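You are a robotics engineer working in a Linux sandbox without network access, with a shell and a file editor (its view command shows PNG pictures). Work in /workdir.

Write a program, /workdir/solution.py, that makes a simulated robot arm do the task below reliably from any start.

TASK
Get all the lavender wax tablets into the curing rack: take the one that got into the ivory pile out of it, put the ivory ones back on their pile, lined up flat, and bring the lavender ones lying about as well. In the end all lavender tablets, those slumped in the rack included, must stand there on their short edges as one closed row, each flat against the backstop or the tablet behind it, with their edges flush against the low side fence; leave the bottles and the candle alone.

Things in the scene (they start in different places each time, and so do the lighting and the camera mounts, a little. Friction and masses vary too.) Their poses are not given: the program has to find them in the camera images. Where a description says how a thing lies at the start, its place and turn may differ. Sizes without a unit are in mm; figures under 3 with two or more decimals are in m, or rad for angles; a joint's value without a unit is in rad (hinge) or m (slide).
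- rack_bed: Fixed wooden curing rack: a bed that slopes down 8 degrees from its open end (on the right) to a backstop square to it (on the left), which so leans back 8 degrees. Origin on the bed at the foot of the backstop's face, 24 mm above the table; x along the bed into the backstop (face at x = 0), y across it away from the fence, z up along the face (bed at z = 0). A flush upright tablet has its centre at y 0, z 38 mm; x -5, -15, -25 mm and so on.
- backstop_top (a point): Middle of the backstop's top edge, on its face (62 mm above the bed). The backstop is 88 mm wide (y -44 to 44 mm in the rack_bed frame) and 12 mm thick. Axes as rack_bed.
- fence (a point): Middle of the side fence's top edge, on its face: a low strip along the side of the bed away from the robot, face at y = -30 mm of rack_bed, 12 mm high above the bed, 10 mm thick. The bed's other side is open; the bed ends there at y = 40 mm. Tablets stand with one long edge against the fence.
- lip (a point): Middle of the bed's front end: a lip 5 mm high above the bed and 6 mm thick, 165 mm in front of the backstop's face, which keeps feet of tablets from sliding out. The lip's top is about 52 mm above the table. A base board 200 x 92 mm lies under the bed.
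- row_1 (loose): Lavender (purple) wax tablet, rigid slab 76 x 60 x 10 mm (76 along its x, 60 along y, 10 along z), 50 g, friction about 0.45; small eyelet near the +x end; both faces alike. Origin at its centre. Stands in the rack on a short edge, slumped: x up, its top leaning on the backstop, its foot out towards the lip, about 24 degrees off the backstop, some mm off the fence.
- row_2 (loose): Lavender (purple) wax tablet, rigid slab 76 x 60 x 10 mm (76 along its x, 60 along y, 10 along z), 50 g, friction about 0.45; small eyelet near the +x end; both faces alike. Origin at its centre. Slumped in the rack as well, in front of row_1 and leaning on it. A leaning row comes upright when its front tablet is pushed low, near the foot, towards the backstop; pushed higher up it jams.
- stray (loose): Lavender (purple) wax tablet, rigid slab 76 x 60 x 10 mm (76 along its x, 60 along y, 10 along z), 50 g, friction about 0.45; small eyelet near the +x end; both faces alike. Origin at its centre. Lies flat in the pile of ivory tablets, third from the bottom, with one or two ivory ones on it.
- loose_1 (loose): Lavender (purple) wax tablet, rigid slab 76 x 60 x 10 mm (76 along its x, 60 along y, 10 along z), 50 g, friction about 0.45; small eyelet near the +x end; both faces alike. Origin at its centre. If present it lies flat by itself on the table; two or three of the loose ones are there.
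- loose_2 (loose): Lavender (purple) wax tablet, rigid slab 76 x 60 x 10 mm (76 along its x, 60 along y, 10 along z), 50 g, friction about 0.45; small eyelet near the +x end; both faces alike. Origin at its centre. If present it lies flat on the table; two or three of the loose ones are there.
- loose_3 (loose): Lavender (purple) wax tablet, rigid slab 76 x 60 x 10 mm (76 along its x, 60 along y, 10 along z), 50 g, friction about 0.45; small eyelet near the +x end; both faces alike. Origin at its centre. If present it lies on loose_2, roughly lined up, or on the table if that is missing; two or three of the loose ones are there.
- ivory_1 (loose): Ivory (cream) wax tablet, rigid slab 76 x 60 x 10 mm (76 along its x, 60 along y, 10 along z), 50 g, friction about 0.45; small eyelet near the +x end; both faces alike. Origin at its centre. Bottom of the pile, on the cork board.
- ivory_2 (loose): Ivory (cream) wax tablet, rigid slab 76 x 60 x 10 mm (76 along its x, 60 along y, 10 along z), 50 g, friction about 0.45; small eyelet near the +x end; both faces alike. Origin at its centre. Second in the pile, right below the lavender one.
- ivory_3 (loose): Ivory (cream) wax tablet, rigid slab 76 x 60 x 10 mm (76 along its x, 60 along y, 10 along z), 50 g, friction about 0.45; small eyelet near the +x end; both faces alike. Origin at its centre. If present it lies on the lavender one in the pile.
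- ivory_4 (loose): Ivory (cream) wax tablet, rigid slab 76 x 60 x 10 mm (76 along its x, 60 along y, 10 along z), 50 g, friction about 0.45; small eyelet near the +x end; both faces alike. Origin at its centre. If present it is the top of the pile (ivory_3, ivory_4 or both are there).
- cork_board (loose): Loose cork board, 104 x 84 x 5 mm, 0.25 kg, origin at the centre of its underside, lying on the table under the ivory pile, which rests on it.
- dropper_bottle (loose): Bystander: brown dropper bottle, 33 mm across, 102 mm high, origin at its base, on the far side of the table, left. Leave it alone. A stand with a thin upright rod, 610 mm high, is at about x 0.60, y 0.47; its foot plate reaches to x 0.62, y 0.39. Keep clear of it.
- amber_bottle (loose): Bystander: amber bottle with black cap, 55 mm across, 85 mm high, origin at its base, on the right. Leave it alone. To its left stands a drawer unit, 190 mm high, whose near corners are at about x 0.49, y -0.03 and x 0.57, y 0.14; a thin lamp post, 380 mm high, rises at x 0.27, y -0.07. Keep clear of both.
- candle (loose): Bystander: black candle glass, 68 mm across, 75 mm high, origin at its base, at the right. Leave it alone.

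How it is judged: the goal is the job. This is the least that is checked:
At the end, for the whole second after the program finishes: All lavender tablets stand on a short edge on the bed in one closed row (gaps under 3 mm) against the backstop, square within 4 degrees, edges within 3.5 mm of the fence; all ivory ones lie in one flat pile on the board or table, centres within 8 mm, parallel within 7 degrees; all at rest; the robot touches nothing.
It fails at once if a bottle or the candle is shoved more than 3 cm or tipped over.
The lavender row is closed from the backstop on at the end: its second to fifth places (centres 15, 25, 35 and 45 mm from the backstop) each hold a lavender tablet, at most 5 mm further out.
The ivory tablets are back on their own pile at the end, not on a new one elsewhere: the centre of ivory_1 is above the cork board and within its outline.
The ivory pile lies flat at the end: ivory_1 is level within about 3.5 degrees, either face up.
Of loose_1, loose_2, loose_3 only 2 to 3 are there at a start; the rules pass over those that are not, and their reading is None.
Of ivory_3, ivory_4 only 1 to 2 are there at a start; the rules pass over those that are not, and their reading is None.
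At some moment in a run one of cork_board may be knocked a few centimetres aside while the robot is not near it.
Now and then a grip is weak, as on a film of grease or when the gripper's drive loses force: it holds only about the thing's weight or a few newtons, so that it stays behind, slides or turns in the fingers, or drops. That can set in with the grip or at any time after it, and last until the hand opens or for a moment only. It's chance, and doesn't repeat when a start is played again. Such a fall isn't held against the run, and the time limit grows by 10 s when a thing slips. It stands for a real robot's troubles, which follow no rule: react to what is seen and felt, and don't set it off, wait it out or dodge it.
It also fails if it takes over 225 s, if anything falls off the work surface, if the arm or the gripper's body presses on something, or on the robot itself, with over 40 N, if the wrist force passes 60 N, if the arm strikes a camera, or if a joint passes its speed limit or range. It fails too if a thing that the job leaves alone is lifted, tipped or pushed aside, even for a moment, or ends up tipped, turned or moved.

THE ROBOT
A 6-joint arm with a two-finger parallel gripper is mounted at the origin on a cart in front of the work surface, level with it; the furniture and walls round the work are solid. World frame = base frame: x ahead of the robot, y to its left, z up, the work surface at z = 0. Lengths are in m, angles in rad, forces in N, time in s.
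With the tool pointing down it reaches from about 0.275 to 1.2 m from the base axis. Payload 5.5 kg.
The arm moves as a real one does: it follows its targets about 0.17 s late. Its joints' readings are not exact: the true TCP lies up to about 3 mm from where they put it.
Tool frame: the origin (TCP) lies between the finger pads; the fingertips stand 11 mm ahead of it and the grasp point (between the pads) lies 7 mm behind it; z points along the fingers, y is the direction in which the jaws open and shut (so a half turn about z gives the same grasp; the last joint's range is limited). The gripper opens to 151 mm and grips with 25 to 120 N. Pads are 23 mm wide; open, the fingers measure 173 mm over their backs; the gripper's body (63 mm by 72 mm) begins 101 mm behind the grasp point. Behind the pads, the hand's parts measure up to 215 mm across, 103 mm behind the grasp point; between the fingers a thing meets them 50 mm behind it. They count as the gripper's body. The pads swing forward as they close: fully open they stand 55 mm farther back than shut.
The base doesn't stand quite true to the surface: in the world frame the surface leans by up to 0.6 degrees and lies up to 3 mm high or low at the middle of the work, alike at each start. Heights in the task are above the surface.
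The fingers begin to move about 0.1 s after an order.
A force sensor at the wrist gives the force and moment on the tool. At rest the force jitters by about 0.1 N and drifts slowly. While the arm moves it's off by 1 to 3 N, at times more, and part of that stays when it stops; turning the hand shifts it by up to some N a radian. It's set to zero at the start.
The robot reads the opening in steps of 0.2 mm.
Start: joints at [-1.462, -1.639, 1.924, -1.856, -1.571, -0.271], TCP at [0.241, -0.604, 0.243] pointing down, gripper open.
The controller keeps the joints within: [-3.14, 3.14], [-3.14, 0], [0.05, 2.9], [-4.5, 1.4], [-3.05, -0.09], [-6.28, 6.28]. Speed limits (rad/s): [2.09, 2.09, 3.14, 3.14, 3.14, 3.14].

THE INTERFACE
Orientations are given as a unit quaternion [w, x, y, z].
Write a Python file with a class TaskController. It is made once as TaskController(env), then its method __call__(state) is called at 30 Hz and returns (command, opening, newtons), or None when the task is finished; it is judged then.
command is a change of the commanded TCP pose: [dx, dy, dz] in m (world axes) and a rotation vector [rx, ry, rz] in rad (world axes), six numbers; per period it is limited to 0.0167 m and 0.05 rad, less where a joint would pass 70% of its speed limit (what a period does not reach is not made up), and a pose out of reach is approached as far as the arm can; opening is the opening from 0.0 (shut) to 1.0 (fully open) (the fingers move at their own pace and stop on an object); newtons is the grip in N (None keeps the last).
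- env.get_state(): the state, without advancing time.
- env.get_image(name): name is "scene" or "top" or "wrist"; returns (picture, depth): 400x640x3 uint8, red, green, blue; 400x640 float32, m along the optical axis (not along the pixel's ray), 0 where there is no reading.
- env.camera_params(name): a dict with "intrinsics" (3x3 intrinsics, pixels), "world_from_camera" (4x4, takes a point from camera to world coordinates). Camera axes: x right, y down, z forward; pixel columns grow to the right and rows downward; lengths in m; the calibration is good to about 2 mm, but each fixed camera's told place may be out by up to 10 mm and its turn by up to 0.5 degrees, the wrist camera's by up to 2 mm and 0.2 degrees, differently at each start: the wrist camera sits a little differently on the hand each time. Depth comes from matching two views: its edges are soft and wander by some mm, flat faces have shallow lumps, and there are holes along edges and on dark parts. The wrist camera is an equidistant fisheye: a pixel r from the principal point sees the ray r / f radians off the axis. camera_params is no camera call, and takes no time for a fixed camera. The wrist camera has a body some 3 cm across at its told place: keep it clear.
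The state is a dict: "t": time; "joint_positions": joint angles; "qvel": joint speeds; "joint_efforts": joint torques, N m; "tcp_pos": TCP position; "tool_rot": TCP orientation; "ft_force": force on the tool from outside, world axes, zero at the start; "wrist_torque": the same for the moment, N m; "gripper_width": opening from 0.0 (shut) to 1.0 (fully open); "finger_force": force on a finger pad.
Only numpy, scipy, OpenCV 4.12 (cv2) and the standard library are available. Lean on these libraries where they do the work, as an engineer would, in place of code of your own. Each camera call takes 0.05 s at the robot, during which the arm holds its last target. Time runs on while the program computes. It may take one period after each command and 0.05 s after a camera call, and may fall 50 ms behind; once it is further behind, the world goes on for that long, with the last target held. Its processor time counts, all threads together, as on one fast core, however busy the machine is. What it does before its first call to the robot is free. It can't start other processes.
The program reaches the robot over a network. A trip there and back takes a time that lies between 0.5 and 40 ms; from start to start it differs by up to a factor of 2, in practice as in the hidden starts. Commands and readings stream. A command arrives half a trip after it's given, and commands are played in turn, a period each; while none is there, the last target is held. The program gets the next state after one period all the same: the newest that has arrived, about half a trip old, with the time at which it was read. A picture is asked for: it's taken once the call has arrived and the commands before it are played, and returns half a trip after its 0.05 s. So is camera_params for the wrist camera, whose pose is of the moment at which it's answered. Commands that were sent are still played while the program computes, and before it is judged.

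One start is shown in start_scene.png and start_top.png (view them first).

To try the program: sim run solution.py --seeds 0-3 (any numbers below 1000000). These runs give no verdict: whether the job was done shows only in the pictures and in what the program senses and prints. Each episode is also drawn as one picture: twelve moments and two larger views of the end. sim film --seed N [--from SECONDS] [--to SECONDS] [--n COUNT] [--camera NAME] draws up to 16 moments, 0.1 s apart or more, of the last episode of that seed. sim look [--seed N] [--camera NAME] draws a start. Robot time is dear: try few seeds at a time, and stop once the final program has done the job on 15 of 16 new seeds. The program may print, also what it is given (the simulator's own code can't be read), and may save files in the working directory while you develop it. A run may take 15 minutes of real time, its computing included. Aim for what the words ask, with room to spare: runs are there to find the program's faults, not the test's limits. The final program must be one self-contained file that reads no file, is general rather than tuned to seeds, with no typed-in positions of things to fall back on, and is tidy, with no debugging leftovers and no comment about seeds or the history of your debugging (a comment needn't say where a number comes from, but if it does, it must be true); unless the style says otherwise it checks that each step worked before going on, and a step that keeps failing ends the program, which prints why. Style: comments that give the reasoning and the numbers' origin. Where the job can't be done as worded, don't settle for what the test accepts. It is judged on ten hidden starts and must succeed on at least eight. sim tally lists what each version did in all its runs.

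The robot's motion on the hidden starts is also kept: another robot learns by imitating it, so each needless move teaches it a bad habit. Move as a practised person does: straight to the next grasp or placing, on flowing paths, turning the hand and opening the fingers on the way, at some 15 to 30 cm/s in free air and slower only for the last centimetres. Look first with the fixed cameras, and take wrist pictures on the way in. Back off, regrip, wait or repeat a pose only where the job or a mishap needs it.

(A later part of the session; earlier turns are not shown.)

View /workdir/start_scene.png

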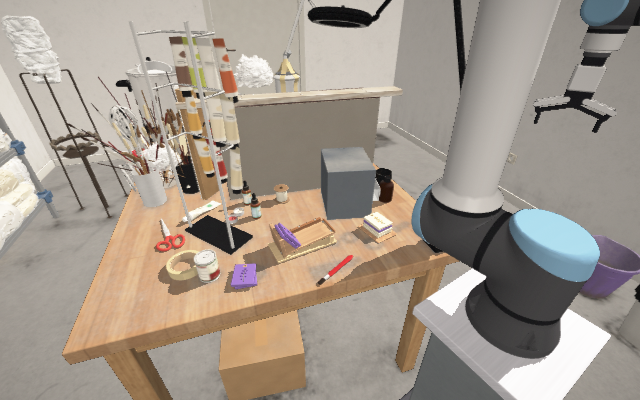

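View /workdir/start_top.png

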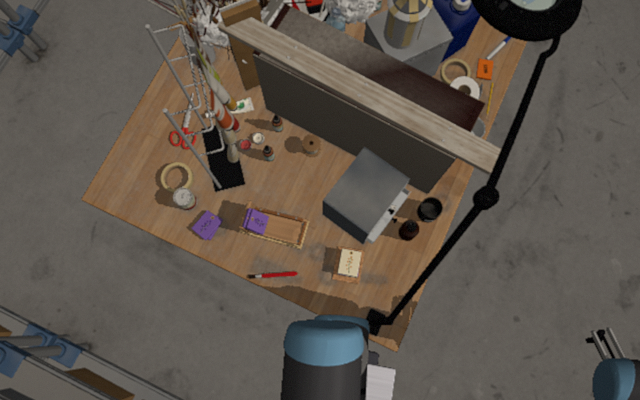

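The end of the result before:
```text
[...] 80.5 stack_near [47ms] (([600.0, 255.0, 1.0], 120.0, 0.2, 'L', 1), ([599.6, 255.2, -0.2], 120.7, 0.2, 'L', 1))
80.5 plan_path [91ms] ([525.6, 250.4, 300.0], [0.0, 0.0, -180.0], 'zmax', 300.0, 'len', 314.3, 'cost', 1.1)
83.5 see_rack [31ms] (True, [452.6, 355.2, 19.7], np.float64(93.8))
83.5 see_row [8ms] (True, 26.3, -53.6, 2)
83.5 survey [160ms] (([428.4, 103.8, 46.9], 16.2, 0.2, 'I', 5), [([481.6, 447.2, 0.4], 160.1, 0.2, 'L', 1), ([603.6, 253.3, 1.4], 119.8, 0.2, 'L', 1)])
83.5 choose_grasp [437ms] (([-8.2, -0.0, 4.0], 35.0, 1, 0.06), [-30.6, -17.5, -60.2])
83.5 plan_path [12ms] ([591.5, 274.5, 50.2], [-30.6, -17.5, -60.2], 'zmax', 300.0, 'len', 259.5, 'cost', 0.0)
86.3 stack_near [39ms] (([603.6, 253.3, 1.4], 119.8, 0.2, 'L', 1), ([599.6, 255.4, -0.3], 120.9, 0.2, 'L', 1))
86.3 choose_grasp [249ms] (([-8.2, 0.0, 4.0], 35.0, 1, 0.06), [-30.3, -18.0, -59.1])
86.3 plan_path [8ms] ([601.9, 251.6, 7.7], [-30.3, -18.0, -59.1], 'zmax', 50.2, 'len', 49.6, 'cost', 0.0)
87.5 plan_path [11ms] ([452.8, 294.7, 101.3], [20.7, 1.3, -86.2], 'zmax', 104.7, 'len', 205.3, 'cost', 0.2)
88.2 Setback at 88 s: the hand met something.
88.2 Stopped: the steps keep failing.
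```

```bash
cd /workdir; cat > lg.py <<'E'
import pickle,numpy as np,sys
np.set_printoptions(precision=1,suppress=True,linewidth=200)
def load(d):
    L=[];f=open(d+'/log.pkl','rb')
    while True:
        try:L+=pickle.load(f)
        except EOFError:return L
if __name__=='__main__':
  for s,g in load('runs/'+sys.argv[1])[::int(sys.argv[4]) if len(sys.argv)>4 else 1]:
    if float(sys.argv[2])<s['t']<float(sys.argv[3]):print('%.2f'%s['t'],s['tcp_pos']*1e3,g[0][:3]*1e3,np.degrees(g[0][3:]),s['ft_force'],round(s['gripper_width']*151,1),round(s['finger_force'],1))
E
python3 lg.py 106837 6.5 13 2
```

```text
6.53 [522.6 241.  326.9] [524.7 248.  307.2] [  -0.     0.  -179.7] [-4.1  1.9 -1.4] 151.1 0.0
6.59 [523.5 244.1 318.1] [525.3 249.6 302.4] [  -0.     0.  -179.9] [-4.6  1.8 -0.9] 151.1 0.0
6.66 [524.3 246.5 311.5] [525.6 250.4 300. ] [   0.    0. -180.] [-5.   1.7 -0.5] 151.1 0.0
6.72 [524.8 248.3 306.1] [525.6 250.4 300. ] [   0.    0. -180.] [-4.4  1.5 -0.6] 151.1 0.0
6.79 [525.1 249.3 302.9] [525.6 250.4 300. ] [   0.    0. -180.] [-4.4  2.1 -1. ] 151.1 0.0
6.86 [525.3 249.9 301.3] [525.6 250.4 300. ] [   0.    0. -180.] [-4.4  2.6 -0.4] 151.1 0.0
7.18 [525.5 250.4 300. ] [525.8 250.5 299.5] [  -0.    -0.1 -179.7] [-4.6  1.6 -0. ] 151.1 0.0
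7.25 [525.6 250.4 299.9] [526.2 250.5 298.5] [  -0.1   -0.2 -179.2] [-4.7  1.7  0.2] 151.1 0.0
7.32 [525.9 250.5 299.5] [527.4 250.5 295.9] [  -0.4   -0.4 -177.8] [-4.8  1.4  0.7] 145.6 0.0
7.38 [526.4 250.5 298.4] [529.1 250.6 292. ] [  -0.8   -0.8 -175.7] [-4.9  1.3  0.7] 137.8 0.0
7.45 [527.4 250.5 296.3] [531.4 250.8 286.8] [  -1.3   -1.3 -172.8] [-4.7  1.8  0.9] 128.5 0.0
7.52 [528.9 250.6 293.1] [534.3 250.9 280.4] [  -1.9   -2.  -169.3] [-5.   1.4  1.1] 117.4 0.0
7.58 [530.9 250.7 288.5] [537.7 251.1 272.7] [  -2.7   -2.8 -165.1] [-4.8  1.3  0.5] 105.2 0.0
7.65 [533.5 250.8 282.7] [541.1 251.3 264.9] [  -3.4   -3.6 -160.9] [-5.   0.6  0.4] 91.5 0.0
7.72 [536.5 251.  275.9] [544.6 251.5 257.1] [  -4.2   -4.3 -156.6] [-4.4  1.1  0.7] 79.3 0.0
7.78 [539.7 251.1 268.6] [548.1 251.7 249.3] [  -5.    -5.1 -152.4] [-4.7  0.1  0.6] 76.0 0.0
7.85 [543.  251.3 261. ] [551.5 251.9 241.5] [  -5.7   -5.9 -148.1] [-5.   1.6  0.2] 76.0 0.0
7.92 [546.5 251.5 253.2] [555.  252.  233.7] [  -6.5   -6.7 -143.8] [-5.   0.3  0.6] 76.0 0.0
7.98 [549.9 251.7 245.5] [558.5 252.2 225.9] [  -7.3   -7.5 -139.6] [-4.4  0.7  0.9] 76.0 0.0
8.05 [553.4 251.9 237.7] [561.9 252.4 218.1] [  -8.    -8.3 -135.3] [-4.8  1.5 -0.6] 76.0 0.0
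8.12 [556.8 252.1 229.9] [565.4 252.6 210.3] [  -8.8   -9.1 -131.1] [-3.9  0.8  0.4] 76.0 0.0
8.18 [560.3 252.3 222.1] [568.9 252.8 202.5] [  -9.5   -9.9 -126.8] [-3.7  0.3 -0.1] 76.0 0.0
8.25 [563.8 252.5 214.3] [572.3 253.  194.6] [ -10.3  -10.7 -122.5] [-4.4  0.5  0.2] 76.0 0.0
8.32 [567.3 252.6 206.5] [575.8 253.2 186.8] [ -11.1  -11.5 -118.3] [-3.8  0.   0.3] 76.0 0.0
8.38 [570.7 252.8 198.7] [579.3 253.4 179. ] [ -11.8  -12.3 -114. ] [-3.3  0.5  0.9] 76.0 0.0
8.45 [574.2 253.  190.9] [582.7 253.5 171.2] [ -12.6  -13.1 -109.8] [-2.4  0.4  0.2] 76.0 0.0
8.52 [577.7 253.2 183.1] [586.2 253.7 163.4] [ -13.4  -13.8 -105.5] [-3.5  0.4  0.5] 76.0 0.0
8.58 [581.2 253.4 175.3] [589.7 253.9 155.6] [ -14.1  -14.6 -101.3] [-2.7  0.8  0.2] 76.0 0.0
8.65 [584.6 253.6 167.5] [593.1 254.1 147.8] [-14.9 -15.4 -97. ] [-2.6  0.3  0.6] 76.0 0.0
8.72 [588.1 253.8 159.6] [596.6 254.3 140. ] [-15.7 -16.2 -92.7] [-2.6  0.3  0.1] 76.0 0.0
8.78 [591.6 254.  151.9] [600.1 254.5 132.2] [-16.4 -17.  -88.5] [-1.8  0.5  0.5] 76.0 0.0
8.85 [595.1 254.2 144. ] [603.5 254.7 124.4] [-17.2 -17.8 -84.2] [-1.7  0.1  1. ] 76.0 0.0
8.92 [598.5 254.4 136.2] [607.  254.9 116.5] [-18.  -18.6 -80. ] [-2.9  1.   0.5] 76.0 0.0
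8.98 [602.  254.6 128.5] [610.5 255.  108.7] [-18.7 -19.4 -75.7] [-1.6  0.3  0.8] 76.0 0.0
9.05 [605.5 254.8 120.7] [613.9 255.2 100.9] [-19.5 -20.2 -71.4] [-0.7  0.7  0.9] 76.0 0.0
9.12 [609.  255.  112.8] [617.4 255.4  93.1] [-20.2 -21.  -67.2] [-1.4  0.7  1.5] 76.0 0.0
9.18 [612.4 255.2 105. ] [620.9 255.6  85.3] [-21.  -21.8 -62.9] [-0.8  1.4  1.4] 76.0 0.0
9.25 [615.9 255.3  97.2] [624.3 255.8  77.5] [-21.8 -22.6 -58.7] [-0.6  1.4  1.6] 76.0 0.0
9.32 [619.4 255.5  89.4] [627.7 256.   69.9] [-22.5 -23.3 -54.5] [-0.9  1.5  1.2] 76.0 0.0
9.38 [622.8 255.7  81.6] [630.6 256.1  63.4] [-23.2 -24.  -51. ] [-1.7  1.6  0.9] 76.0 0.0
9.45 [626.  255.9  74.2] [632.9 256.3  58.2] [-23.7 -24.5 -48.1] [-0.9  2.3  0.9] 76.0 0.0
9.52 [628.9 256.   67.5] [634.6 256.4  54.3] [-24.  -24.9 -46. ] [-0.9  2.4  0.8] 76.0 0.0
9.58 [631.3 256.2  61.8] [635.8 256.4  51.8] [-24.3 -25.2 -44.6] [-1.   3.1  1.3] 76.0 0.0
9.65 [633.1 256.2  57.3] [636.2 256.4  50.7] [-24.4 -25.3 -44.1] [-0.   2.1  0.7] 76.0 0.0
9.72 [634.5 256.3  54.2] [636.4 256.5  50.2] [-24.4 -25.3 -43.8] [-0.5  2.5  0.9] 76.0 0.0
9.78 [635.3 256.4  52.2] [636.4 256.5  50.2] [-24.4 -25.3 -43.8] [-0.6  2.1  1. ] 76.0 0.0
9.85 [635.8 256.4  51.1] [636.4 256.5  50.2] [-24.4 -25.3 -43.8] [-0.7  2.4  1.1] 76.0 0.0
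9.92 [636.1 256.4  50.6] [636.4 256.5  50.2] [-24.4 -25.3 -43.8] [-0.8  2.4  0.9] 76.0 0.0
10.05 [636.4 256.5  50.3] [636.6 256.3  49.8] [-24.4 -25.3 -43.8] [-0.4  2.6  1.3] 76.0 0.0
10.12 [636.5 256.4  50.2] [637.3 255.3  47.2] [-24.4 -25.4 -43.7] [-0.5  2.4  1.3] 76.0 0.0
10.18 [636.8 256.1  49.4] [638.7 253.2  41.7] [-24.3 -25.4 -43.5] [-0.2  3.   2.3] 76.0 0.0
10.25 [637.5 255.3  47.2] [640.9 250.   33.6] [-24.2 -25.5 -43.3] [-0.6  2.8  2.3] 76.0 0.0
10.32 [638.8 253.6  42.7] [643.8 246.7  25.9] [-24.1 -25.6 -43.1] [-0.3  2.5  2.4] 76.0 0.0
10.38 [640.6 251.2  36.5] [646.5 244.1  20.6] [-24.1 -25.6 -43.1] [-0.5  2.6  1.6] 76.0 0.0
10.45 [642.8 248.4  30. ] [648.6 242.2  16.6] [-24.1 -25.6 -43.1] [-0.3  2.7  1.8] 76.0 0.0
10.52 [645.1 245.8  24.4] [650.1 240.8  13.6] [-24.1 -25.6 -43.1] [-0.1  1.8  0.7] 76.0 0.0
10.58 [647.1 243.7  19.7] [651.2 239.7  11.4] [-24.1 -25.6 -43.1] [0.  2.6 0.7] 76.0 0.0
10.65 [648.8 241.9  16.1] [652.  238.9   9.8] [-24.1 -25.6 -43.1] [-0.2  2.4  0.9] 76.0 0.0
10.72 [650.2 240.6  13.3] [652.6 238.4   8.6] [-24.1 -25.6 -43.1] [-0.4  2.1  1.2] 76.0 0.0
10.78 [651.2 239.6  11.2] [652.9 238.1   8.1] [-24.1 -25.6 -43.1] [0. 3. 1.] 76.0 0.0
10.85 [652.  238.9   9.8] [652.9 238.1   8.1] [-24.1 -25.6 -43.1] [-0.3  2.9  1.2] 76.0 0.0
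10.92 [652.4 238.5   8.9] [652.9 238.1   8.1] [-24.1 -25.6 -43.1] [-0.   2.7  0.9] 76.0 0.0
10.98 [652.7 238.3   8.5] [652.9 238.1   8.1] [-24.1 -25.6 -43.1] [-0.2  2.5  1.2] 76.0 0.0
11.05 [652.8 238.2   8.3] [652.9 238.1   8.1] [-24.1 -25.6 -43.1] [-0.1  2.7  1. ] 68.3 0.0
11.12 [652.9 238.1   8.3] [652.9 238.1   8.1] [-24.1 -25.6 -43.1] [-7.6  4.8 20.9] 58.3 35.2
11.18 [653.2 238.2   8.6] [652.9 238.1   9.6] [-24.1 -25.6 -43.1] [-1.6  3.   6.2] 57.8 42.1
11.25 [653.  238.1   8.7] [652.9 238.1  13.7] [-24.1 -25.6 -43.1] [-0.2  2.4  0.1] 57.8 42.3
11.32 [652.8 238.1   9.9] [652.9 238.1  19.7] [-24.1 -25.6 -43.1] [-0.2  3.   0.2] 57.8 42.4
11.38 [652.7 238.   13. ] [652.9 238.1  27.9] [-24.1 -25.6 -43.1] [0.  2.7 0.2] 57.8 42.4
11.45 [652.7 238.   18.1] [651.5 238.5  33.9] [-23.8 -25.4 -43.4] [-0.1  2.2  0.1] 57.8 42.4
11.52 [652.5 238.2  24.2] [647.  239.8  38.7] [-22.8 -24.8 -44.4] [0.2 2.4 0.6] 57.8 42.4
11.58 [650.9 238.8  30. ] [640.5 241.7  43.8] [-21.4 -23.9 -45.8] [0.2 3.  0.6] 57.8 42.3
11.65 [647.6 239.7  35.3] [647.  239.8  38.7] [-22.8 -24.8 -44.4] [-0.5  1.8  1.3] 57.8 42.4
11.72 [646.2 240.4  39. ] [652.9 238.1  27.9] [-24.1 -25.6 -43.1] [-1.6  1.1  4.4] 57.8 42.4
11.78 [648.5 239.8  37. ] [652.9 238.1  13.7] [-24.1 -25.6 -43.1] [-0.1  2.1  3.2] 57.8 42.4
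11.85 [650.8 239.2  29.4] [652.9 238.1  10.1] [-24.1 -25.6 -43.1] [-0.4  2.5  2.1] 57.8 42.4
11.92 [651.6 238.6  20.6] [652.9 238.1  12.8] [-24.1 -25.6 -43.1] [-0.3  2.9 -1. ] 57.8 42.4
11.98 [651.9 238.2  15.7] [652.9 238.1  17.6] [-24.1 -25.6 -43.1] [-0.1  2.  -1.3] 57.8 42.4
12.05 [652.2 238.   14.9] [652.9 238.1  24.1] [-24.1 -25.6 -43.1] [-0.2  2.2 -0.6] 57.8 42.4
12.12 [652.4 238.   17.5] [651.6 238.4  28. ] [-24.3 -25.4 -43.6] [-0.1  2.7 -0.2] 57.8 42.4
12.18 [652.3 238.1  21.5] [647.8 239.4  29.8] [-24.8 -24.8 -44.8] [-0.2  2.2  1. ] 57.8 42.4
12.25 [651.1 238.5  25.1] [642.3 240.9  31.2] [-25.5 -23.9 -46.6] [0.1 2.1 1.2] 57.8 42.4
12.32 [648.1 239.3  27.7] [635.2 242.7  32.7] [-26.4 -22.8 -49. ] [0.1 1.6 0.6] 57.8 42.4
12.38 [643.6 240.5  29.6] [626.5 244.9  34.5] [-27.5 -21.4 -51.9] [0.4 1.8 0.4] 57.8 42.4
12.45 [637.4 242.1  31.3] [618.5 247.   36.1] [-28.5 -20.1 -54.6] [0.2 2.2 1. ] 57.8 42.4
12.52 [630.2 244.1  32.9] [612.  248.7  37.4] [-29.3 -19.1 -56.7] [-0.9  2.5  2. ] 57.8 42.4
12.58 [623.  246.1  34.5] [607.2 250.   38.4] [-29.9 -18.4 -58.3] [-0.   3.   0.7] 57.8 42.4
12.65 [616.6 247.8  36. ] [604.  250.8  39. ] [-30.3 -17.9 -59.4] [-0.5  2.7  1.5] 57.8 42.4
12.72 [611.3 249.2  37.2] [602.7 251.1  39.3] [-30.5 -17.6 -59.8] [-1.2  2.   1.5] 57.8 42.4
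12.78 [607.4 250.2  38.1] [602.2 251.3  39.4] [-30.5 -17.6 -60. ] [-1.   2.5  0.8] 57.8 42.4
12.85 [605.  250.8  38.7] [602.2 251.3  39.4] [-30.5 -17.6 -60. ] [-0.2  2.9  1. ] 57.8 42.4
12.92 [603.6 251.1  39.1] [602.2 251.3  39.4] [-30.5 -17.6 -60. ] [-0.3  2.3  1. ] 57.8 42.4
12.98 [602.8 251.2  39.2] [602.2 251.3  39.4] [-30.5 -17.6 -60. ] [-0.1  1.9  0.7] 57.8 42.4
```

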